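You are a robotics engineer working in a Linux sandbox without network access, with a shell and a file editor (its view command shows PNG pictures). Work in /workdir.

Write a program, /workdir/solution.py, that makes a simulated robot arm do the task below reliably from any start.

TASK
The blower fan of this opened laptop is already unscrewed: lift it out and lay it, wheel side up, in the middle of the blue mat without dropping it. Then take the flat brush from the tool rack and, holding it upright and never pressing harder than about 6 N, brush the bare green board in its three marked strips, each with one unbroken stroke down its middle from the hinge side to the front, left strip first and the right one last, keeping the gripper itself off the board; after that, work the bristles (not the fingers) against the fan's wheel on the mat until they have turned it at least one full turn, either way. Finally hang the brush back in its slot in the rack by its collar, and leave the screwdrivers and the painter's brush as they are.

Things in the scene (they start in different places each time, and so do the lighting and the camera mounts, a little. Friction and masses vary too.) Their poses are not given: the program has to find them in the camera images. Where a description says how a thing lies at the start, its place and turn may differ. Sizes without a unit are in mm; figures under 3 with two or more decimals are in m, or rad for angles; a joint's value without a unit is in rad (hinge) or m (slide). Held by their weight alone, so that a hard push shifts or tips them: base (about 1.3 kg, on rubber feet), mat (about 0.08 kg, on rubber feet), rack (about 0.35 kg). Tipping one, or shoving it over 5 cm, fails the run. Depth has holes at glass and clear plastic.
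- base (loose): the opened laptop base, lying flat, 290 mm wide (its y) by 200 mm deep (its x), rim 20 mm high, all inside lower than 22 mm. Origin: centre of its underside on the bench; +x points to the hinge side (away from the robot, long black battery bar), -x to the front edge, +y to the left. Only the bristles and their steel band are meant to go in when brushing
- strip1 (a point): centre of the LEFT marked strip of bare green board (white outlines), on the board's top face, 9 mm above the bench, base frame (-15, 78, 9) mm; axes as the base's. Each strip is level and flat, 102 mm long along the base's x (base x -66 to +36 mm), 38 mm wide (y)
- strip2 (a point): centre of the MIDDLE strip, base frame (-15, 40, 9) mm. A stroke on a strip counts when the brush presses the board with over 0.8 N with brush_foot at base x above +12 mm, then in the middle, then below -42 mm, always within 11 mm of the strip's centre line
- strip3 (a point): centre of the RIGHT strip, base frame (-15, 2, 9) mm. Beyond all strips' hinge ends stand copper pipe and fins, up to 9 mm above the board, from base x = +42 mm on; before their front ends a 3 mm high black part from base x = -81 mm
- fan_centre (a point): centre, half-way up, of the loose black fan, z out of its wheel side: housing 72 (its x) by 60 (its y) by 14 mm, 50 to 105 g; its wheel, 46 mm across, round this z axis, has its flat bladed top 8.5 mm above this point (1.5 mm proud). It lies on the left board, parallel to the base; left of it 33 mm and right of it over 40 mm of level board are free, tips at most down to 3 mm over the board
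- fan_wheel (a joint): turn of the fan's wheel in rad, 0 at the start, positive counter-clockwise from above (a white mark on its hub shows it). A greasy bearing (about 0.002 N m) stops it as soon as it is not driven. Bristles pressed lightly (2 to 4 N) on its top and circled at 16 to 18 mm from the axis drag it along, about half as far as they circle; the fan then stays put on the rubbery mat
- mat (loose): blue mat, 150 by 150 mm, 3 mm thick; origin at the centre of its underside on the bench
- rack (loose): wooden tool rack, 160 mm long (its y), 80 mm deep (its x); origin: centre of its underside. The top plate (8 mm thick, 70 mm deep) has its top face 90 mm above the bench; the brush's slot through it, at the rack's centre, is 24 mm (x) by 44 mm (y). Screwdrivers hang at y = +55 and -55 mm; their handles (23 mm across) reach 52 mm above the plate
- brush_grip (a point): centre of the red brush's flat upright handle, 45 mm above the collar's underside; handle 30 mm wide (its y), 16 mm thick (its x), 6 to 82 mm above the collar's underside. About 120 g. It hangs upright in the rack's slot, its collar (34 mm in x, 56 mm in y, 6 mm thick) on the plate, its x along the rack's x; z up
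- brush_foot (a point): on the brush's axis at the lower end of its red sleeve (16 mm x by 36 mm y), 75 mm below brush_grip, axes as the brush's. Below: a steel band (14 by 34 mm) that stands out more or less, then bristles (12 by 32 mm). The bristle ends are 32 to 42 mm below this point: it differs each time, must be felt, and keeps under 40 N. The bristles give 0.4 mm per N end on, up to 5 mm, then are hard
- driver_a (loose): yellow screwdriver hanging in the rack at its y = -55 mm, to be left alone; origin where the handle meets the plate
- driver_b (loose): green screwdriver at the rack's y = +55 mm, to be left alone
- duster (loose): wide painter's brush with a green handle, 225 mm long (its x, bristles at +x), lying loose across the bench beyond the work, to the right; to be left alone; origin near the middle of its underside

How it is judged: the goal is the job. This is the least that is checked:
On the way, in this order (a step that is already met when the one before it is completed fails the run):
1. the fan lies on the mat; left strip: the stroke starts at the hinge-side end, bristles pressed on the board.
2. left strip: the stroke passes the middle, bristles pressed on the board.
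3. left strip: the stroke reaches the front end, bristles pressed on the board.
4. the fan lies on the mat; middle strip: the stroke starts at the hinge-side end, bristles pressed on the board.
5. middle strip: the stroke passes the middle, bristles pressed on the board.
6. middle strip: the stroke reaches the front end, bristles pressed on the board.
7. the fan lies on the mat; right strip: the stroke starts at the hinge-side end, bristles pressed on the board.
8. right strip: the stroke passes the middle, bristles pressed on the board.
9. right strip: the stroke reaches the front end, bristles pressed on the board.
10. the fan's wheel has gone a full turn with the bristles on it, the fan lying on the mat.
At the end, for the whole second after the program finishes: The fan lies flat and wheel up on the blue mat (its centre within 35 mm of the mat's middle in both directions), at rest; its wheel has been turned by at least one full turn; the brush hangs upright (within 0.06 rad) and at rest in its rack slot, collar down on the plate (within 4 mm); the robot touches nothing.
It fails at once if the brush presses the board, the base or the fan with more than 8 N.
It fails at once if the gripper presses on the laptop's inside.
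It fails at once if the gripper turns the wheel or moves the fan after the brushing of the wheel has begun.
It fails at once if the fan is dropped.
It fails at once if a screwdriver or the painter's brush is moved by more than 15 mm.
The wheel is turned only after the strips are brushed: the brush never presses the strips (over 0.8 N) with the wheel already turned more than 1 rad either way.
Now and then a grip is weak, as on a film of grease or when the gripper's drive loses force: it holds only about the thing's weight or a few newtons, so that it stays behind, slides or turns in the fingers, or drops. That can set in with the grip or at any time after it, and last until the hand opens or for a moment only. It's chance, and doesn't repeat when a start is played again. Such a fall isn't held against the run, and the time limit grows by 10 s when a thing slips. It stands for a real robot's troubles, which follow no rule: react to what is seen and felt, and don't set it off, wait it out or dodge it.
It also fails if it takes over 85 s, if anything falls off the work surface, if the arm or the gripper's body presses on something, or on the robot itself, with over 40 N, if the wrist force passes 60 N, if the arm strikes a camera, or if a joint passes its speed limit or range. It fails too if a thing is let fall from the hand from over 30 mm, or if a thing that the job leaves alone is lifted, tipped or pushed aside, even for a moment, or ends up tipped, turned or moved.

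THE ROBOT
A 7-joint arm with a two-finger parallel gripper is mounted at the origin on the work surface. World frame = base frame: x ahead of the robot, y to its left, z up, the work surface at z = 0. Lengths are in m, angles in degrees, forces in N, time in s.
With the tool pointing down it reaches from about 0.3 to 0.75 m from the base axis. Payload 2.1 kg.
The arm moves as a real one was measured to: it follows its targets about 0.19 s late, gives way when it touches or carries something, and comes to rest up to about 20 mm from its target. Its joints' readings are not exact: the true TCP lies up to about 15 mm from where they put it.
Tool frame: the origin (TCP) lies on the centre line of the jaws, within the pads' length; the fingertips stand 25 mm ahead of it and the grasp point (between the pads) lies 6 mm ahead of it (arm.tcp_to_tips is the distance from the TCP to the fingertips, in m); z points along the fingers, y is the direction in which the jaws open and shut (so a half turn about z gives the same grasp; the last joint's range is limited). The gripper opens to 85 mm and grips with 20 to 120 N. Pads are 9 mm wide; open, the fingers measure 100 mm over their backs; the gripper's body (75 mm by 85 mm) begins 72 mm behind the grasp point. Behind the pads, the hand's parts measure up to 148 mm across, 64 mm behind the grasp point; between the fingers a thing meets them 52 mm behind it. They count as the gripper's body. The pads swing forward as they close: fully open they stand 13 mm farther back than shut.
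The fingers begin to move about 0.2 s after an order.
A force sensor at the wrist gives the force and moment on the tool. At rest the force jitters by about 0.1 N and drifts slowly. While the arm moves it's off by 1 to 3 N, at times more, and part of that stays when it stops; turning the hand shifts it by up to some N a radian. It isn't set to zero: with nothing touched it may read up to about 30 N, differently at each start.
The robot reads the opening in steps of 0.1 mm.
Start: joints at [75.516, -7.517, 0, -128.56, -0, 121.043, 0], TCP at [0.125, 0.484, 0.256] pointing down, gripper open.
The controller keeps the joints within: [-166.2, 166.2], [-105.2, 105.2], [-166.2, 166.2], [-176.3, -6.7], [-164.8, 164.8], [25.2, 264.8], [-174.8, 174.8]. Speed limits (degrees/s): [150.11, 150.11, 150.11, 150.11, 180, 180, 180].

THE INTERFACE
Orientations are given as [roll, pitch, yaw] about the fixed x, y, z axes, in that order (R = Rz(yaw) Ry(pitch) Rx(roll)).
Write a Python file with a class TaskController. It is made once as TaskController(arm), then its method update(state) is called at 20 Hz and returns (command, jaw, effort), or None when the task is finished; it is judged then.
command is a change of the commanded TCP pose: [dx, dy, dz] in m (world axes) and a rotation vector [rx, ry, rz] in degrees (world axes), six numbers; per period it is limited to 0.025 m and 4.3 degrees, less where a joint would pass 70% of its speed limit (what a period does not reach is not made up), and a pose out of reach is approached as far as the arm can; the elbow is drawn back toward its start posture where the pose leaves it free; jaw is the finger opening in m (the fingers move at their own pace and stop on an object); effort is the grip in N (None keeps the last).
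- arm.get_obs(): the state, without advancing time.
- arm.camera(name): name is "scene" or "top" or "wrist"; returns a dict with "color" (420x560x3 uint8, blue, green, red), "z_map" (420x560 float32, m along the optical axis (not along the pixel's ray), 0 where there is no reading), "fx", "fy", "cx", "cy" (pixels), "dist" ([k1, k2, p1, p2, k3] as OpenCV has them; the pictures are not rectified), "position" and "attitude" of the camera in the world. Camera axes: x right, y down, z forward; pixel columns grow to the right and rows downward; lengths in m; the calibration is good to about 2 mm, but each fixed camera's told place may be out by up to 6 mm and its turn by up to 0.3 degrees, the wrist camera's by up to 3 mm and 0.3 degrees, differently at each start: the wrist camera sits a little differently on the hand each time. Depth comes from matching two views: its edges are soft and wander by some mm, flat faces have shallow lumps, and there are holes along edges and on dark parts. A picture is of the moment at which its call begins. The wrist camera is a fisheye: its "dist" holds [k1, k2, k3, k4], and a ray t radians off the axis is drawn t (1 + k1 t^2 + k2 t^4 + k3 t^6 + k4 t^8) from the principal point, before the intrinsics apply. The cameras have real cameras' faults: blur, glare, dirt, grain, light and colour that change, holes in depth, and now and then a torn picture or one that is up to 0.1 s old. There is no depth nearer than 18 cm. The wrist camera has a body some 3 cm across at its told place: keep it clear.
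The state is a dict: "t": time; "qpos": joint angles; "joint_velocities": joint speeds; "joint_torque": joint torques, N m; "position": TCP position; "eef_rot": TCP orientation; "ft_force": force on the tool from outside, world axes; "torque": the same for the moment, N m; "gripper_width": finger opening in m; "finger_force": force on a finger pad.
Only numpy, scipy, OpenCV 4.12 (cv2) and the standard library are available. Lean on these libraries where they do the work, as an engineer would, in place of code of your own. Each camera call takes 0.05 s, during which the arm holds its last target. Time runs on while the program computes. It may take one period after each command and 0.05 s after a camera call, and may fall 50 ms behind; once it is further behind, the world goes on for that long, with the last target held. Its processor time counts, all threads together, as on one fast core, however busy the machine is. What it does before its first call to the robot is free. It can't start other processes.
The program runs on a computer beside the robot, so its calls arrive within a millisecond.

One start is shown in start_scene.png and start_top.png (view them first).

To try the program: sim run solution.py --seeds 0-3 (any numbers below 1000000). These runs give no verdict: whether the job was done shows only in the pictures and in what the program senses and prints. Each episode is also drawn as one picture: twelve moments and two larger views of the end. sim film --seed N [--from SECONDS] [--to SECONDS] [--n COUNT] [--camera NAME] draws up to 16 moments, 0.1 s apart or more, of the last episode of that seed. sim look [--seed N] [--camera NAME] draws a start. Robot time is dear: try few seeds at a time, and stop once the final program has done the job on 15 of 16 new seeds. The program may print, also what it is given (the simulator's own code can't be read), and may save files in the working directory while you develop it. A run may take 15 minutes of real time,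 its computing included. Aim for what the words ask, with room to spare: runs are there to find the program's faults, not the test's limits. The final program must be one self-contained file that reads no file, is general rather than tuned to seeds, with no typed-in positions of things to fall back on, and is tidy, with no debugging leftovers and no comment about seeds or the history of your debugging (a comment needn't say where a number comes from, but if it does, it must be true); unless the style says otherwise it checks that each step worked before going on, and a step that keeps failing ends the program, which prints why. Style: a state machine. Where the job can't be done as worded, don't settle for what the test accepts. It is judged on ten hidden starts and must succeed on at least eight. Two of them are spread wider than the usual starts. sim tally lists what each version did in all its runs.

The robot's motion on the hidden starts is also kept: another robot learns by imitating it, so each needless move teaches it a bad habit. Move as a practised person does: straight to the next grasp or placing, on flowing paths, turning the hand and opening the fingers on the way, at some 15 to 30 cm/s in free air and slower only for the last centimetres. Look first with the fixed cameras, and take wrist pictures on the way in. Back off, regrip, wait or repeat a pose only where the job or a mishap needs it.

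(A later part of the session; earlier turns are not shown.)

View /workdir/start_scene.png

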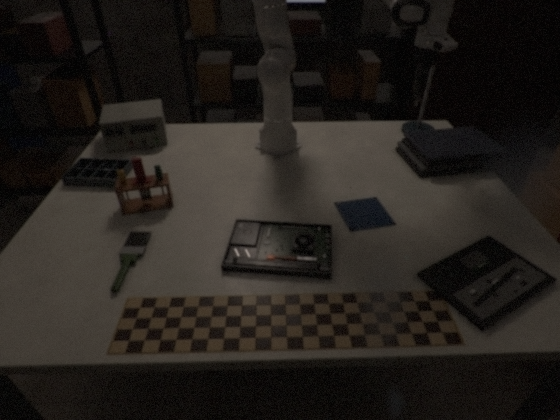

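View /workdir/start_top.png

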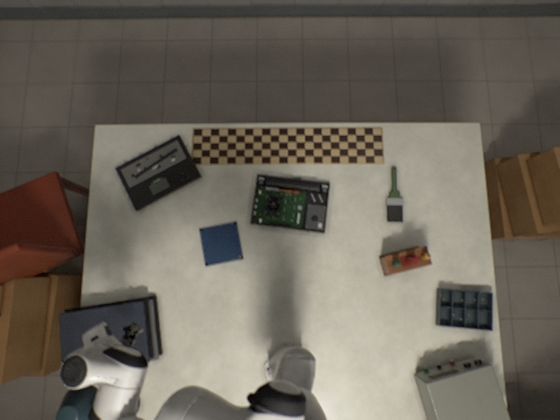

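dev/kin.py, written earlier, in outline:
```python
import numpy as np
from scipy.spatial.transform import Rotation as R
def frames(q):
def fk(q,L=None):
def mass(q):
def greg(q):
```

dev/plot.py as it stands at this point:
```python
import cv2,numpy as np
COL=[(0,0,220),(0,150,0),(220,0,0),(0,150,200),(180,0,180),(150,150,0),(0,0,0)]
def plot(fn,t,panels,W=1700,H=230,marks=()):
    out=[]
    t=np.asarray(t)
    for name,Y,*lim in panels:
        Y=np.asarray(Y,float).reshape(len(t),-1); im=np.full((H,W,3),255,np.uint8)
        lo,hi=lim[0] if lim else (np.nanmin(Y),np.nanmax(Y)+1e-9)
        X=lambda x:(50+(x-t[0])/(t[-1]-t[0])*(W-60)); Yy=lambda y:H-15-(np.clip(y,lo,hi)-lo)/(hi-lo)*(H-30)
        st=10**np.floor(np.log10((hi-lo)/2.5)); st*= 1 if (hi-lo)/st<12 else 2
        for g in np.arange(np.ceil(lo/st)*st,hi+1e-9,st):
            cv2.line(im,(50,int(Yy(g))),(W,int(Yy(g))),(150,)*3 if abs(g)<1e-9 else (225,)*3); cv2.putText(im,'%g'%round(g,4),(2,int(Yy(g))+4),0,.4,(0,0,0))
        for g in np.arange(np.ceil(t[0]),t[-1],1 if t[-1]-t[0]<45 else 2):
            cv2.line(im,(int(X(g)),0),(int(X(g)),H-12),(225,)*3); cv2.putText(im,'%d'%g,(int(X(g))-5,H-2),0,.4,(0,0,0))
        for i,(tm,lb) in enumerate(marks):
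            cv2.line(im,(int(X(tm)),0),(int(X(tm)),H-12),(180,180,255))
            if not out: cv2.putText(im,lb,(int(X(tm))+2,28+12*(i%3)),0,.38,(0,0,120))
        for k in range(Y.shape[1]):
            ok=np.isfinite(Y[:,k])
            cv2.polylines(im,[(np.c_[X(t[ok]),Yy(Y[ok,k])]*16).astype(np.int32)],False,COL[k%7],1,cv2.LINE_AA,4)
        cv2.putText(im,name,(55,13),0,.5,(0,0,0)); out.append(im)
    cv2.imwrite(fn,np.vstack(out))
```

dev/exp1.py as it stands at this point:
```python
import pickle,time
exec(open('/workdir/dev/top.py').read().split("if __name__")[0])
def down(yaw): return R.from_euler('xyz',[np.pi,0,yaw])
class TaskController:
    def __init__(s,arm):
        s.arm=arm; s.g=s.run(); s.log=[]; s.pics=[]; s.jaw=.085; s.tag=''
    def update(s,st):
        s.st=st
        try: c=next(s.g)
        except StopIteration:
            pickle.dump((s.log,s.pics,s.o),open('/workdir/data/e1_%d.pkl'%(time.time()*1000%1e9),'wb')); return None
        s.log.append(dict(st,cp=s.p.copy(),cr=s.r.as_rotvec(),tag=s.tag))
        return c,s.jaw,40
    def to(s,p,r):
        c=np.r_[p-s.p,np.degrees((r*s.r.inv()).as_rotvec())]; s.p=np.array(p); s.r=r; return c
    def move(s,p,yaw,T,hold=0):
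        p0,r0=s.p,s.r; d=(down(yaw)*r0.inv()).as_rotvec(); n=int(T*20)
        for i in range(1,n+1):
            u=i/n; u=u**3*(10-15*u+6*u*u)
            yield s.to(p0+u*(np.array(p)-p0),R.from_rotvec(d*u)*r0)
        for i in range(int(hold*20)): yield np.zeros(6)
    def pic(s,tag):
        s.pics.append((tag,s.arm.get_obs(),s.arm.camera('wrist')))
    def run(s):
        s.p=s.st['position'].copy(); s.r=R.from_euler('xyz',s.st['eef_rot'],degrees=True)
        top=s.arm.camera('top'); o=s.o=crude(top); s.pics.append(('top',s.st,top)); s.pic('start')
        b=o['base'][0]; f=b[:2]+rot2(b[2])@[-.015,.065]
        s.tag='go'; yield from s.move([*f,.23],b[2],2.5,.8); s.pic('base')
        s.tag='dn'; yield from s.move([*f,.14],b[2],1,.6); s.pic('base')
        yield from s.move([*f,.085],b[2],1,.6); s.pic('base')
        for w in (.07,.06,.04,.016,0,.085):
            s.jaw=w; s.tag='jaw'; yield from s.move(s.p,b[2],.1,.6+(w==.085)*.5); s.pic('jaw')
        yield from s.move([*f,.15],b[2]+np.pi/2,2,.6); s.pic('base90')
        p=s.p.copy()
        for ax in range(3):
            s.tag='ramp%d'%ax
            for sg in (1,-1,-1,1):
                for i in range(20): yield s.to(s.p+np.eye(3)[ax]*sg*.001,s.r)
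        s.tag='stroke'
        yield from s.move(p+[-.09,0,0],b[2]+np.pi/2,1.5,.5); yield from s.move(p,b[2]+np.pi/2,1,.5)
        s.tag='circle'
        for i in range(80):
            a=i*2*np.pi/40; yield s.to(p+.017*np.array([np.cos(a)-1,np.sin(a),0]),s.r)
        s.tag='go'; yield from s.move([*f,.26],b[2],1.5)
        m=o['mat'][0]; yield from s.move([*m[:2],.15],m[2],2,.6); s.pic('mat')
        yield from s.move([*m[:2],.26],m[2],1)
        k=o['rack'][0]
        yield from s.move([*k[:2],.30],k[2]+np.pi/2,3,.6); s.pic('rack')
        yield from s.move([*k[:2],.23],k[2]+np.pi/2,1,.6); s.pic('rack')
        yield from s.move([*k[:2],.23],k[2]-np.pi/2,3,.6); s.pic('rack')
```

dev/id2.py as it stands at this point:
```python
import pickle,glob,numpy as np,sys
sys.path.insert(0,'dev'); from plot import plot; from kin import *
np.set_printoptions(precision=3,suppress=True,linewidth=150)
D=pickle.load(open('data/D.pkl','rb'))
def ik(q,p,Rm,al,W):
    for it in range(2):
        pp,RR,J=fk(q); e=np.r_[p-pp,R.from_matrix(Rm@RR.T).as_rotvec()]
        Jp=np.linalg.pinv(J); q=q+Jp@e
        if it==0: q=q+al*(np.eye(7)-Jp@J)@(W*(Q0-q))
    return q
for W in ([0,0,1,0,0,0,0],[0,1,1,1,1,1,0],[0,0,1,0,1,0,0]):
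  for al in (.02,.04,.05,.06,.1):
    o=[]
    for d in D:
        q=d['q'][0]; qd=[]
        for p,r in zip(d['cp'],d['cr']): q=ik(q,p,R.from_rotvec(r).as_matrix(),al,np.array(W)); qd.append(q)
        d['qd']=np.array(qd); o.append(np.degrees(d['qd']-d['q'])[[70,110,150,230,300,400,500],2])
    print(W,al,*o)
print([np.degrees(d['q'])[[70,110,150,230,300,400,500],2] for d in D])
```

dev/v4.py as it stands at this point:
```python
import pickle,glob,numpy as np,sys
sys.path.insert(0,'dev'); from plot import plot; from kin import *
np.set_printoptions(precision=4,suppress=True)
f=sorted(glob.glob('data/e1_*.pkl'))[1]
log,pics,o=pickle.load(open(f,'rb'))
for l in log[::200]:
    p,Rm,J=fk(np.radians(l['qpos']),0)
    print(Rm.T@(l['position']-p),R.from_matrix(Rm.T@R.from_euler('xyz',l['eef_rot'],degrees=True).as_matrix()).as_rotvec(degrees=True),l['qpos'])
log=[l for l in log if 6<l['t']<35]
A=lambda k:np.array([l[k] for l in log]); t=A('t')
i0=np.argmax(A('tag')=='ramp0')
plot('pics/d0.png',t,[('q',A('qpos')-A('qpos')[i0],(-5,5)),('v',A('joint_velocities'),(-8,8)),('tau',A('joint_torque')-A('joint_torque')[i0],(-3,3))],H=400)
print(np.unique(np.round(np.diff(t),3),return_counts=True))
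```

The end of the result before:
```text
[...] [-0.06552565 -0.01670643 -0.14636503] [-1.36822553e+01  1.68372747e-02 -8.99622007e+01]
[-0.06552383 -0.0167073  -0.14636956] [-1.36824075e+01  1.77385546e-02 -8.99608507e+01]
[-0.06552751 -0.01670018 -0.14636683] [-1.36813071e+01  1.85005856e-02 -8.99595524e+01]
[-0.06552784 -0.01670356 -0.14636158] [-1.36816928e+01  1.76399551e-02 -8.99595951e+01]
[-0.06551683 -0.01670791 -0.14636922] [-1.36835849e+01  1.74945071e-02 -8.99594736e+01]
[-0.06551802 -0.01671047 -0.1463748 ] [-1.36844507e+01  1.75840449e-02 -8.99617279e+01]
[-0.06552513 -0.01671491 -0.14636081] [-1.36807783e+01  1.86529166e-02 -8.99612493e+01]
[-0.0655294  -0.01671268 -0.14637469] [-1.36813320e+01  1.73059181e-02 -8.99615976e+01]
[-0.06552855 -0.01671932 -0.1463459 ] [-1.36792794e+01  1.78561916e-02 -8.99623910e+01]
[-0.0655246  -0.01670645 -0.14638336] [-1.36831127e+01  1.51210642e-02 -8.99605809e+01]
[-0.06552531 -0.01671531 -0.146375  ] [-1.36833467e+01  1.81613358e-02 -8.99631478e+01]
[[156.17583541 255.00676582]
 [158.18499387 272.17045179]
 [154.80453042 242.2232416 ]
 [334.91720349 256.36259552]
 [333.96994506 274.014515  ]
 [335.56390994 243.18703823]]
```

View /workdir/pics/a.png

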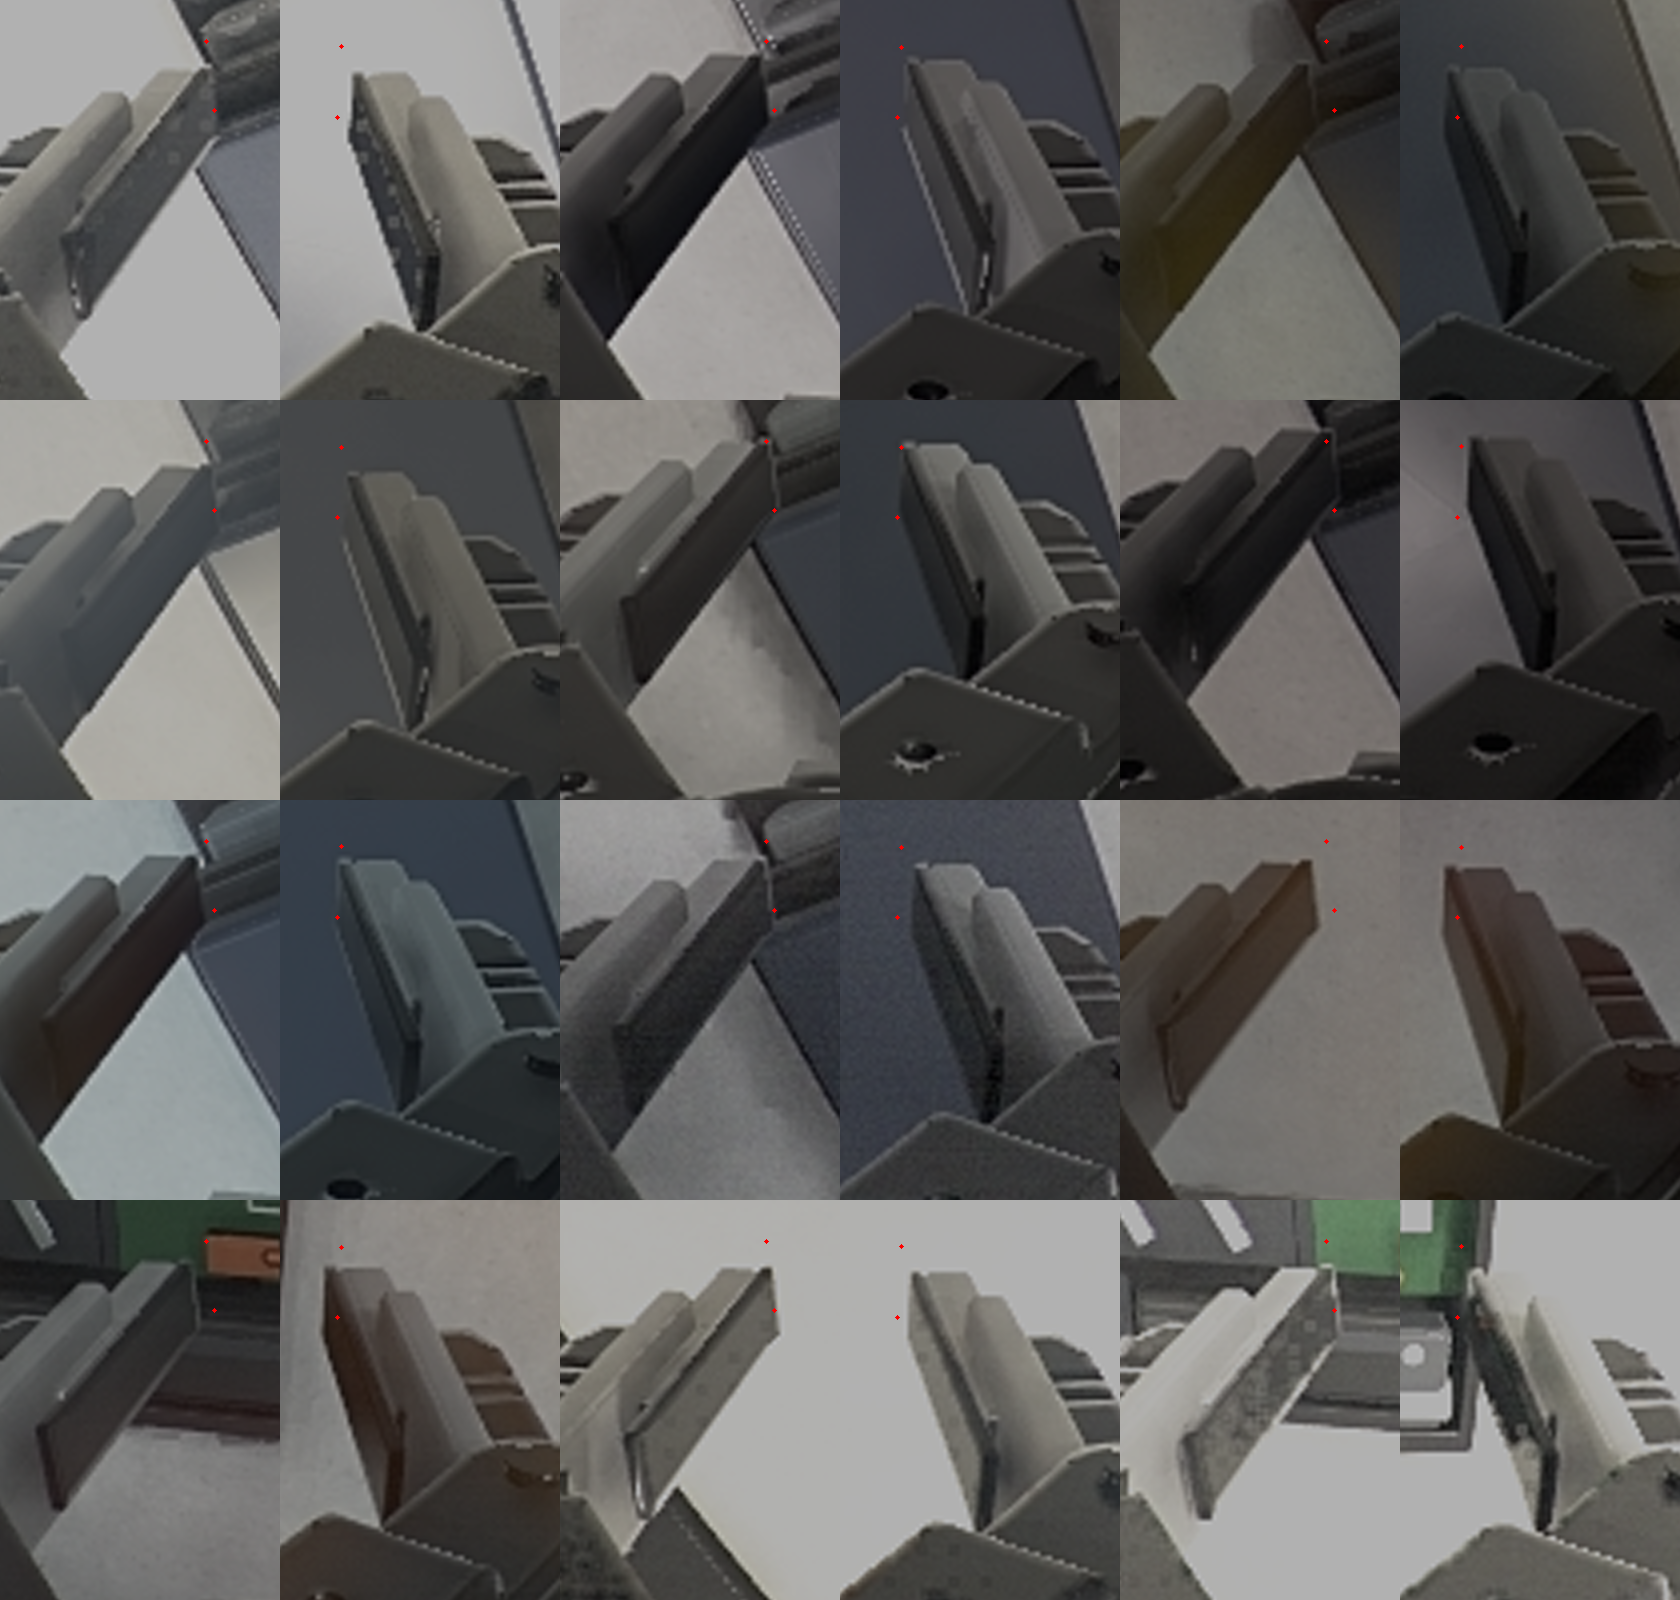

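```bash
cd /workdir; cat > dev/model.py <<'E'
"""offline arm model"""
import numpy as np,sys
sys.path.insert(0,'/workdir/dev'); from kin import *
X=np.load('/workdir/data/x.npy')
class Sim:
    def __init__(s,q,seed=0,vary=0.):
        s.rng=rng=np.random.default_rng(seed); s.q=q.copy(); s.v=np.zeros(7); s.qd=q.copy(); s.t=0
        s.cp,s.cR,_=fk(q); s.hist=[(-1,q.copy()),(0,q.copy())]
        s.fc=np.array([.75,1.18,.72,.95,.67,.84,.45])*(1+vary*rng.uniform(-1,1,7))
        s.surf=lambda p:-1; s.F=np.zeros(3); s.bias=rng.normal(0,2,3); s.load=1.2; s.peak=0; s.mu=.5; s.kb=2500
    def step(s,c):
        s.cp=s.cp+c[:3]; s.cR=R.from_rotvec(c[3:],degrees=True).as_matrix()@s.cR
        q=s.qd
        for it in range(2):
            pp,RR,J=fk(q); e=np.r_[s.cp-pp,R.from_matrix(s.cR@RR.T).as_rotvec()]; Jp=np.linalg.pinv(J); q=q+Jp@e
            if it==0: q=q-.032*(np.eye(7)-Jp@J)[:,2]*q[2]
        s.qd=q; s.hist=s.hist[-5:]+[(s.t+.05,q)]
        M=mass(s.q)[0]+np.diag([.1,.2,.1,.09,.1,.06,.03]); gres=greg(s.q)@X[20:]
        Jf=fk(s.q,L-X[19])[2]; K=np.diag(X[:7])+Jf.T@np.diag(np.repeat(X[14:16],3))@Jf; B=np.diag(X[7:14])+Jf.T@np.diag(np.repeat(X[16:18],3))@Jf
        dt=.005; A=M+dt*B; Ai=np.linalg.inv(A); T=[h[0] for h in s.hist]; Q=np.array([h[1] for h in s.hist]); f=np.zeros(7)
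        p0,_,Jb=fk(s.q,L+.118); q0=s.q.copy()
        for i in range(10):
            s.t+=dt; qd=np.array([np.interp(s.t-X[18]+.05,T,Q[:,j]) for j in range(7)])
            p=p0+Jb[:3]@(s.q-q0); v=Jb[:3]@s.v; pen=s.surf(p)-p[2]; n=max(0,s.kb*pen-10*v[2]) if pen>0 else 0
            s.F=np.r_[-s.mu*n*v[:2]/(np.linalg.norm(v[:2])+.002),n]; s.peak=max(s.peak,n)
            vf=Ai@(M@s.v+dt*(K@(qd-s.q)+Jb[:3].T@(s.F-[0,0,s.load])))
            vv=vf+Ai@f
            for _ in range(8):
                for j in range(7):
                    nf=min(max(f[j]-vv[j]/Ai[j,j],-s.fc[j]*dt),s.fc[j]*dt); vv+=Ai[:,j]*(nf-f[j]); f[j]=nf
            s.v=vv; s.q=s.q+dt*vv
    def obs(s):
        p,Rm,J=fk(s.q); sp=np.linalg.norm(J[:3]@s.v)
        return dict(t=s.t,qpos=np.degrees(s.q),joint_velocities=np.degrees(s.v)+s.rng.normal(0,.08,7),position=p,eef_rot=R.from_matrix(Rm).as_euler('xyz',degrees=True),ft_force=s.F+s.bias+s.rng.normal(0,.1+2.2*np.sqrt(sp),3))
def q_at(p,yaw):
    q=np.array([np.arctan2(p[1],p[0]),.2,0,-2.2,0,2.4,np.arctan2(p[1],p[0])-yaw])
    for i in range(20): q=ik(q,np.array(p),R.from_euler('xyz',[np.pi,0,yaw]).as_matrix(),0)
    return q
if __name__=='__main__':
    import pickle; from plot import plot
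    d=pickle.load(open('data/D.pkl','rb'))[0]; s=Sim(d['q'][0]); P=[]; s.load=1.5
    for i in range(len(d['t'])-1):
        P.append(fk(s.q)[0]); s.step(np.r_[d['cp'][i]-s.cp,(R.from_rotvec(d['cr'][i])*R.from_matrix(s.cR).inv()).as_rotvec(degrees=True)])
        for k in range(round((d['t'][i+1]-d['t'][i])/.05)-1): s.step(np.zeros(6))
    Pm=np.array([fk(q)[0] for q in d['q'][:-1]])
    plot('pics/d0.png',d['t'][:-1],[('model-real',(P-Pm)*1e3,(-6,6))],H=400)
E
time python3 dev/model.py
```

View /workdir/pics/d0.png

```text

real	0m2.939s
user	0m3.358s
sys	0m0.100s
```

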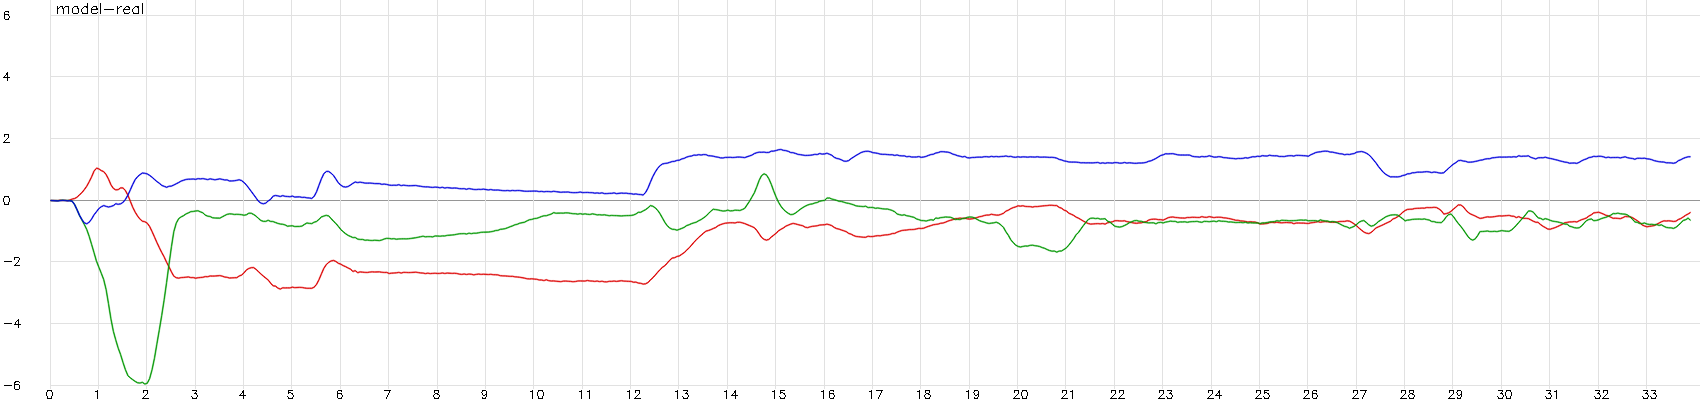

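```bash
cd /workdir; cat > dev/servo.py <<'E'
import numpy as np
from scipy.spatial.transform import Rotation
DT = 0.05
LINKS = [(0, .333, 0), (0, 0, -1), (0, .316, 1), (.0825, 0, 1), (-.0825, .384, -1), (0, 0, 1), (.088, 0, 1)]
FLANGE, TCP = 0.097, 0.2734
JOINT_STIFFNESS = np.diag([25, 30, 38, 27, 30, 24, 7.])
JOINT_DAMPING = np.diag([3, 6.9, 3.5, 6, 3.6, 1.5, .4])
HAND_STIFFNESS = np.diag([390.] * 3 + [15.7] * 3)
HAND_DAMPING = np.diag([34.] * 3 + [2.2] * 3)
JOINT_FRICTION = np.array([.75, 1.18, .72, .95, .67, .84, .45])
LINK_MASSES = [0, 2.9, 3.5, 1.5, 3.5, 1.8, 2.0]
P=dict(kp=.3,ki=2.5,ke=4.,v0=.008,fs=.9,kf=1.5,kfp=0.,acc=1.,lag=3.5,lead=0.,nul=1.)
def arm_model(q):
    frame, origins, axes = np.eye(4), [], []
    for (a, d, twist), angle in zip(LINKS, q):
        c, s, straight = np.cos(angle), np.sin(angle), 1 - abs(twist)
        frame = frame @ np.array([[c, -s, 0, a], [s * straight, c * straight, -twist, -d * twist],
                                  [s * twist, c * twist, straight, d * straight], [0, 0, 0, 1]])
        origins.append(frame[:3, 3]); axes.append(frame[:3, 2])
    origins, axes = np.array(origins), np.array(axes)
    def jacobian(point): return np.vstack([np.cross(axes, point - origins).T, axes.T])
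    flange = jacobian(origins[6] + FLANGE * axes[6])
    inertia = .1 * np.eye(7)
    for i, mass in ((2, 4.), (4, 5.), (6, 2.5)):
        arms = jacobian(origins[i] + (.13 * axes[6] if i == 6 else 0))[:3, :i + 1]
        inertia[:i + 1, :i + 1] += mass * arms.T @ arms
    return (jacobian(origins[6] + TCP * axes[6]), inertia, JOINT_DAMPING + flange.T @ HAND_DAMPING @ flange,
            JOINT_STIFFNESS + flange.T @ HAND_STIFFNESS @ flange)
def attitude(pose):
    return Rotation.from_rotvec([pose[3], pose[4], 0]) * Rotation.from_euler('xyz', [np.pi, 0, pose[5]])
def hand_pose(state, near_yaw):
    rotation = Rotation.from_euler('xyz', state['eef_rot'], degrees=True)
    yaw = near_yaw + (np.radians(state['eef_rot'][2]) - near_yaw + np.pi) % (2*np.pi) - np.pi
    tilt = (rotation * attitude([0, 0, 0, 0, 0, yaw]).inv()).as_rotvec()
    return np.r_[state['position'], tilt[:2], yaw + tilt[2]]
class Servo:
    WINDOW = np.convolve(np.ones(5), np.ones(4)) / 20
    def __init__(self, state):
        self.pose = hand_pose(state, 0.)
        self.lead = self.pose.copy(); self.goal=self.pose.copy(); self.speed=.2
        self.trail = np.tile(self.pose, (len(self.WINDOW), 1))
        self.refs = np.tile(self.pose, (6, 1))
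        self.sent = self.pose.copy(); self.bias = np.zeros(6); self.press = None; self.push=0.
    def hold_height(self, z):
        self.trail[:, 2] = self.refs[:, 2] = self.lead[2] = self.goal[2] = z
    def advance(self):
        gap = self.goal - self.lead
        ticks = max(np.linalg.norm(gap[:3]) / self.speed, np.abs(gap[3:]).max() / 1.1) / DT
        self.lead = self.lead + gap / max(ticks, 1)
        self.trail = np.vstack([self.lead, self.trail[:-1]])
        self.refs = np.vstack([self.WINDOW @ self.trail, self.refs[:-1]])
    def command(self, state, force):
        self.pose = hand_pose(state, self.pose[5])
        self.advance()
        r = self.refs
        velocity, acceleration = (r[0] - r[2]) / (2 * DT), (r[0] - 2 * r[1] + r[2]) / DT ** 2
        error = (r[3] + r[4]) / 2 - self.pose
        self.error=error.copy()
        q=np.radians(state['qpos'])
        jacobian, inertia, damping, stiffness = arm_model(q)
        inverse = np.linalg.pinv(jacobian)
        torque = np.zeros(7); ex=np.zeros(6)
        if self.press is not None:
            error[2] = 0
            self.push += P['kf'] * DT * (self.press - force)
            torque -= jacobian[2] * (self.press + self.push + P['kfp']*(self.press-force))
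        self.bias += P['ki'] * DT * np.clip(error, -.01, .01)
        drift=-.64*P['nul']*q[2]*(np.eye(7)-inverse@jacobian)[:,2]
        rates = inverse @ velocity + drift
        torque += P['acc']*inertia @ inverse @ acceleration + damping @ rates
        torque += P['fs'] * JOINT_FRICTION * np.tanh((rates + inverse @ (P['ke'] * error+P['lead']*acceleration)) / P['v0'])
        target = r[1] + jacobian @ np.linalg.solve(stiffness, torque) + P['kp'] * error + self.bias
        step = np.r_[target[:3] - self.sent[:3], (attitude(target) * attitude(self.sent).inv()).as_rotvec()]
        self.sent = target
        return np.r_[step[:3], np.degrees(step[3:])]
E
cat > dev/tune.py <<'E'
import os; os.environ['OMP_NUM_THREADS']=os.environ['OPENBLAS_NUM_THREADS']='1'
import sys; sys.path.insert(0,'dev')
from model import *; from servo import *; import servo; from plot import plot
def trial(seed,par={},pl=False):
    P.update(par); rng=np.random.default_rng(seed)
    c=np.array([rng.uniform(.42,.65),rng.uniform(-.1,.25),.13]); yaw=rng.uniform(-.3,.3)
    m=np.array([rng.uniform(.38,.55),rng.choice([-1,1])*rng.uniform(.25,.4),.14])
    s=Sim(q_at(c+[-.05,.2,.12],yaw+1.57),seed,.12); s.load=2.5; sv=Servo(s.obs()); L_=[]; sl=rng.normal(0,.01,2); s.mu=rng.uniform(.3,.8)
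    ex=np.array([np.cos(yaw),np.sin(yaw),0]); st={'f':0,'tag':0}
    def tick():
        o=s.obs(); st['f']=o['ft_force'][2]-s.bias[2]; s.peak=0; s.step(sv.command(o,st['f'])); L_.append(np.r_[s.t,st['tag'],s.F[2],s.peak,sv.error])
    def go(p,v,wait=0):
        sv.goal=np.r_[p,0,0,yaw+1.57]; sv.speed=v
        if sv.press: sv.goal[2]=sv.lead[2]
        while np.abs(sv.goal-sv.lead).max()>1e-6: tick()
        for i in range(wait): tick()
    def touch(p):
        st['tag']=0; go(p+[0,0,.03],.22); go(p+[0,0,.008],.08); sv.goal[2]-=.03; sv.speed=.012; fp=0
        for i in range(7): tick()
        st['tag']=1
        while (fp+st['f'])/2<1.2: fp=st['f']; tick()
        sv.hold_height(sv.pose[2]-.0007); sv.press=3; sv.push=0
        for i in range(3): tick()
    def lift(p):
        st['tag']=4; sv.press=None; sv.hold_height(sv.pose[2]); go(p+[0,0,.025],.1)
    s.surf=lambda p:c[2]-.118+(p[:2]-c[:2])@sl
    for k in range(2):
        o=c+[0,-.038*k,0]; touch(o+.04*ex); st['tag']=2; go(o-.044*ex,.045,7); lift(o-.044*ex)
    go(m+[0,0,.05],.22); s.surf=lambda p:m[2]-.118+(p[:2]-m[:2])@sl
    touch(m+[.017,0,0]); st['tag']=3
    for i in range(120):
        a=i*2*np.pi/48; sv.goal=np.r_[m[:2]+.017*np.array([np.cos(a),np.sin(a)]),sv.lead[2:]]; sv.speed=.2; tick()
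    L_=np.array(L_); tg=L_[:,1]; e=L_[:,4:]
    if pl: plot('pics/d%d.png'%seed,L_[:,0],[('F',L_[:,2:4],(0,8)),('e',e[:,:3]*1e3,(-6,6)),('r',np.degrees(e[:,3:]),(-1.5,1.5))])
    foot=np.hypot(e[:,0]-.118*e[:,4],e[:,1]+.118*e[:,3])*1e3
    return [L_[tg==1,3].max(),L_[tg==2,2].min(),L_[tg==2,3].max(),L_[tg==2,2].std(),L_[tg==3,2].min(),L_[tg==3,3].max(),L_[tg==3,2].std(),L_[tg==4,3].max(),foot[tg==1].mean(),foot[tg==2].max(),foot[tg==3].max(),np.abs(e[tg==0,2]).max()*1e3]
if __name__=='__main__':
    from multiprocessing import Pool
    np.set_printoptions(precision=2,suppress=True,linewidth=160); base=dict(P)
    print('touchmax | stroke min max sd | circ min max sd | liftmax | foot touch, stroke, circ | z free')
    with Pool(4) as pool:
        for par in eval(sys.argv[1]):
            r=np.array(pool.starmap(trial,[(i,{**base,**par},i<2) for i in range(8)])); print(par,'\n  ',r.mean(0),r[:,[1,4]].min(0),r[:,[2,5]].max(0))
E
time python3 dev/tune.py "[dict(kp=0),dict(kp=.7),dict(ki=1.5),dict(ki=4),dict(ke=0),dict(ke=2),dict(ke=8),dict(v0=.003),dict(v0=.016),dict(fs=.75),dict(fs=1),dict(kf=.7),dict(kf=3),dict(kfp=.3),dict(acc=0),dict(lead=.03),dict(lead=-.03),dict(nul=0),{}]"
```

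View /workdir/pics/d0.png

```text
touchmax | stroke min max sd | circ min max sd | liftmax | foot touch, stroke, circ | z free
{'kp': 0} 
   [2.83 2.55 3.99 0.25 2.22 4.44 0.52 3.16 1.14 5.62 7.78 6.  ] [2.38 1.83] [4.59 5.91]
{'kp': 0.7} 
   [3.13 1.95 4.22 0.33 2.27 4.31 0.49 3.15 1.11 4.71 5.37 5.64] [1.48 1.88] [4.81 5.35]
{'ki': 1.5} 
   [2.55 2.1  4.32 0.34 2.24 4.32 0.51 3.12 0.79 5.3  6.65 5.65] [1.7  1.95] [4.94 5.55]
{'ki': 4} 
   [3.5  2.36 4.21 0.31 2.25 4.25 0.49 3.16 1.35 5.22 5.94 6.05] [1.82 1.77] [4.9  5.12]
{'ke': 0} 
   [2.42 1.98 4.26 0.35 2.12 4.2  0.5  3.14 1.02 5.15 7.1  5.89] [1.69 1.62] [4.91 4.62]
{'ke': 2} 
   [2.54 2.25 4.08 0.3  2.24 4.22 0.48 3.15 0.93 4.97 6.72 5.79] [2.02 1.91] [4.71 4.98]
{'ke': 8} 
   [2.66 2.14 4.27 0.33 2.11 4.59 0.57 3.17 0.78 4.93 6.3  5.59] [1.76 1.56] [4.72 5.33]
{'v0': 0.003} 
   [2.45 2.06 4.16 0.32 2.14 4.3  0.51 3.11 0.89 5.08 6.8  5.71] [1.91 1.63] [4.7  5.68]
{'v0': 0.016} 
   [2.72 2.32 4.29 0.34 2.24 4.48 0.54 3.2  0.92 5.28 6.11 5.81] [2.03 1.82] [5.02 5.41]
{'fs': 0.75} 
   [2.7  2.38 4.68 0.38 2.35 4.48 0.47 3.17 1.04 6.33 6.92 5.43] [2.12 2.08] [5.27 5.01]
{'fs': 1} 
   [2.52 2.1  3.82 0.27 2.05 4.63 0.59 3.13 0.86 4.32 6.01 5.99] [1.82 1.55] [4.24 5.96]
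{'kf': 0.7} 
   [2.54 2.27 3.86 0.26 2.33 4.4  0.51 3.05 0.93 4.95 6.58 5.73] [2.07 2.01] [4.39 5.56]
{'kf': 3} 
   [2.55 2.34 4.5  0.38 2.1  4.43 0.49 3.23 0.93 5.16 6.19 5.7 ] [2.12 1.17] [5.24 5.59]
{'kfp': 0.3} 
   [2.58 2.38 4.19 0.32 2.   4.44 0.51 3.22 0.93 4.88 6.7  5.71] [2.05 0.76] [4.76 5.47]
{'acc': 0} 
   [ 4.19  0.92  5.05  0.59  0.83  5.1   0.7   2.8   3.87  6.6   6.99 10.98] [0. 0.] [6.99 6.01]
{'lead': 0.03} 
   [2.48 2.16 4.21 0.33 2.28 4.3  0.5  3.15 1.   5.03 6.29 5.67] [1.93 1.93] [4.72 5.42]
{'lead': -0.03} 
   [2.65 2.24 4.11 0.31 2.25 4.33 0.5  3.12 0.81 5.31 6.33 6.12] [2.01 1.85] [4.68 5.52]
{'nul': 0} 
   [2.54 2.25 4.11 0.3  2.26 4.39 0.5  3.16 0.99 4.83 6.3  5.71] [2.03 1.95] [4.7 6. ]
{} 
   [2.54 2.29 4.09 0.3  2.27 4.33 0.5  3.15 0.93 5.06 6.25 5.71] [2.09 1.87] [4.7  5.55]

real	1m21.070s
user	4m59.413s
sys	0m0.315s
```

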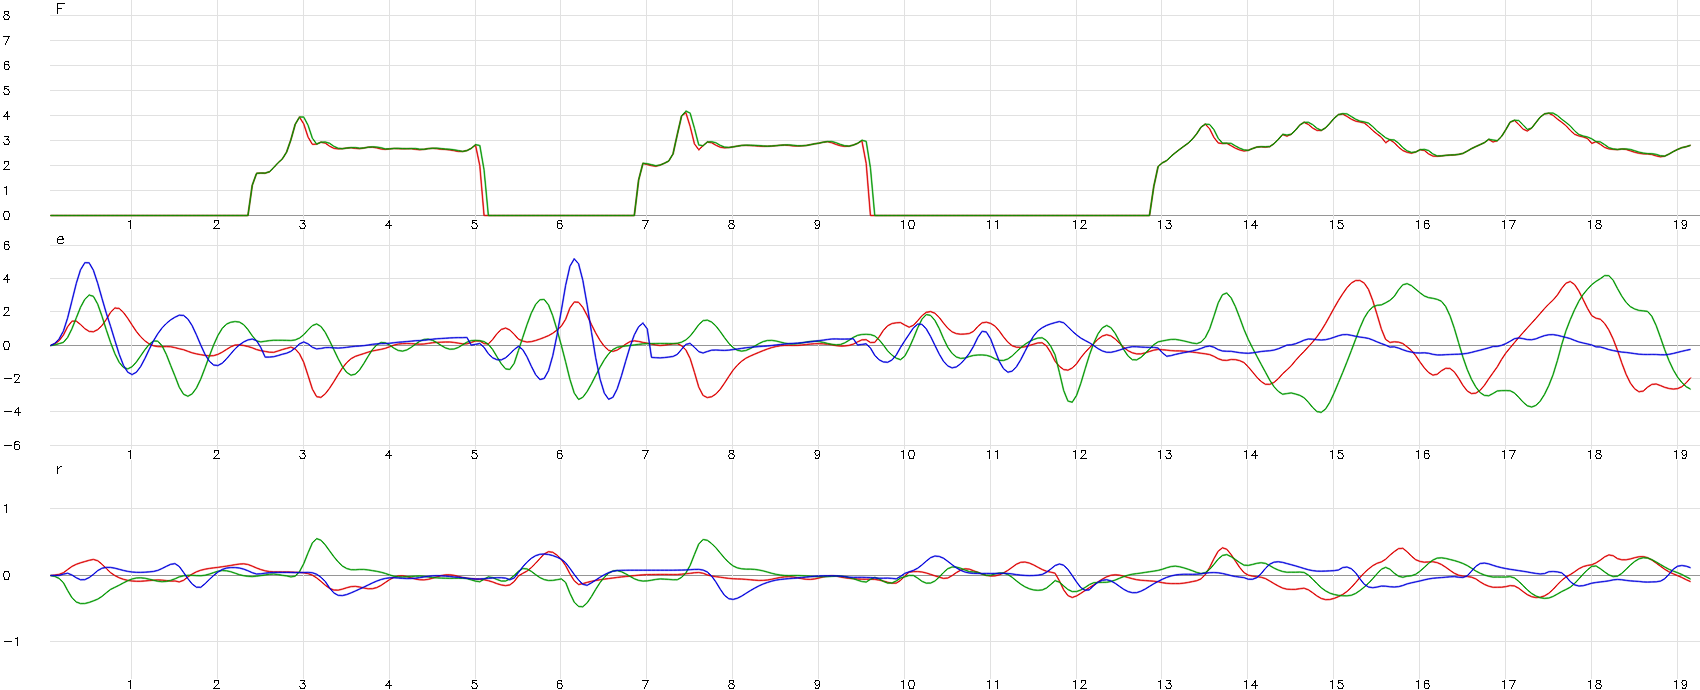

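```bash
cd /workdir; python3 - <<'E'
s=open('dev/servo.py').read()
s=s.replace("""    for i, mass in ((2, 4.), (4, 5.), (6, 2.5)):
        arms = jacobian(origins[i] + (.13 * axes[6] if i == 6 else 0))[:3, :i + 1]
        inertia[:i + 1, :i + 1] += mass * arms.T @ arms
""","""    for joints, mass, point in ((3, 4.6, origins[2]), (4, 1.7, (origins[3] + origins[4]) / 2), (5, 3.5, origins[4]),
                                (7, 1.8, origins[6] + .125 * axes[6])):
        lever = jacobian(point)[:3, :joints]
        inertia[:joints, :joints] += mass * lever.T @ lever
""").replace("inertia = .1 * np.eye(7)","inertia = np.diag([.25, .35, .2, .2, .12, .08, .03])")
s=s.replace("error = (r[3] + r[4]) / 2 - self.pose","error = r[3]+(P['lag']-3)*(r[4]-r[3]) - self.pose")
s=s.replace("        self.bias +=","""            drag = P['mu']*self.press * velocity[:3] * [1,1,0] / (np.linalg.norm(velocity[:2]) + .005)
            torque += jacobian.T @ np.r_[drag, np.cross([0,0,-.118], drag)]
        self.bias +=""").replace("nul=1.)","nul=1.,mu=.45)").replace("ke=4.","ke=3.").replace("kf=1.5","kf=1.2")
open('dev/servo.py','w').write(s)
import sys; sys.path.insert(0,'dev')
from model import *; from servo import arm_model
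np.set_printoptions(precision=2,suppress=True)
q=q_at([.5,.1,.15],1.5); print(mass(q)[0]+np.diag([.1,.2,.1,.09,.1,.06,.03])); print(arm_model(q)[1])
E
time python3 dev/tune.py "[dict(lag=3.2),dict(lag=3.8),dict(acc=.8),dict(kp=0),dict(kp=.6),dict(mu=0),dict(nul=0),{}]"
```

View /workdir/pics/d0.png

```text
[[ 1.52 -0.02  1.35 -0.02 -0.05 -0.   -0.01]
 [-0.02  2.11 -0.02 -0.97 -0.01 -0.16  0.  ]
 [ 1.35 -0.02  1.43 -0.01 -0.05 -0.   -0.01]
 [-0.02 -0.97 -0.01  1.28  0.03  0.21  0.  ]
 [-0.05 -0.01 -0.05  0.03  0.16  0.    0.  ]
 [-0.   -0.16 -0.    0.21  0.    0.13 -0.  ]
 [-0.01  0.   -0.01  0.    0.   -0.    0.03]]
[[ 1.46  0.    1.2   0.    0.02  0.    0.  ]
 [ 0.    2.11  0.   -0.84 -0.   -0.09 -0.  ]
 [ 1.2   0.    1.39  0.    0.02  0.    0.  ]
 [-0.   -0.84 -0.    1.33  0.    0.14  0.  ]
 [ 0.02 -0.    0.02  0.    0.12  0.    0.  ]
 [ 0.   -0.09  0.    0.14  0.    0.12  0.  ]
 [ 0.   -0.    0.    0.    0.    0.    0.03]]
touchmax | stroke min max sd | circ min max sd | liftmax | foot touch, stroke, circ | z free
{'lag': 3.2} 
   [3.03 2.38 3.99 0.26 2.54 3.9  0.28 3.19 1.04 3.14 3.62 3.69] [2.17 2.23] [4.38 4.26]
{'lag': 3.8} 
   [2.69 2.12 3.74 0.25 2.33 3.76 0.28 3.14 0.89 1.87 2.99 5.78] [1.75 2.09] [4.18 4.06]
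{'acc': 0.8} 
   [3.01 2.42 3.88 0.24 2.49 3.84 0.27 3.06 0.96 2.76 3.32 4.08] [2.21 2.19] [4.32 4.19]
{'kp': 0} 
   [2.73 2.08 3.86 0.28 2.43 3.8  0.28 3.16 0.88 2.91 3.8  5.19] [1.76 1.91] [4.3  4.21]
{'kp': 0.6} 
   [3.2  2.29 3.81 0.23 2.51 3.82 0.28 3.15 0.73 2.32 3.09 4.42] [1.64 2.21] [4.34 4.2 ]
{'mu': 0} 
   [2.79 2.21 3.73 0.24 2.25 4.22 0.46 3.25 0.72 4.73 6.54 4.72] [2.07 1.91] [4.21 5.33]
{'nul': 0} 
   [2.57 2.2  3.88 0.26 2.39 3.93 0.28 3.15 1.02 2.45 3.68 4.72] [1.93 1.9 ] [4.26 4.23]
{} 
   [2.79 2.22 3.86 0.26 2.48 3.78 0.27 3.15 0.72 2.45 3.16 4.72] [1.98 1.92] [4.21 4.22]

real	0m34.587s
user	2m6.623s
sys	0m0.170s
```

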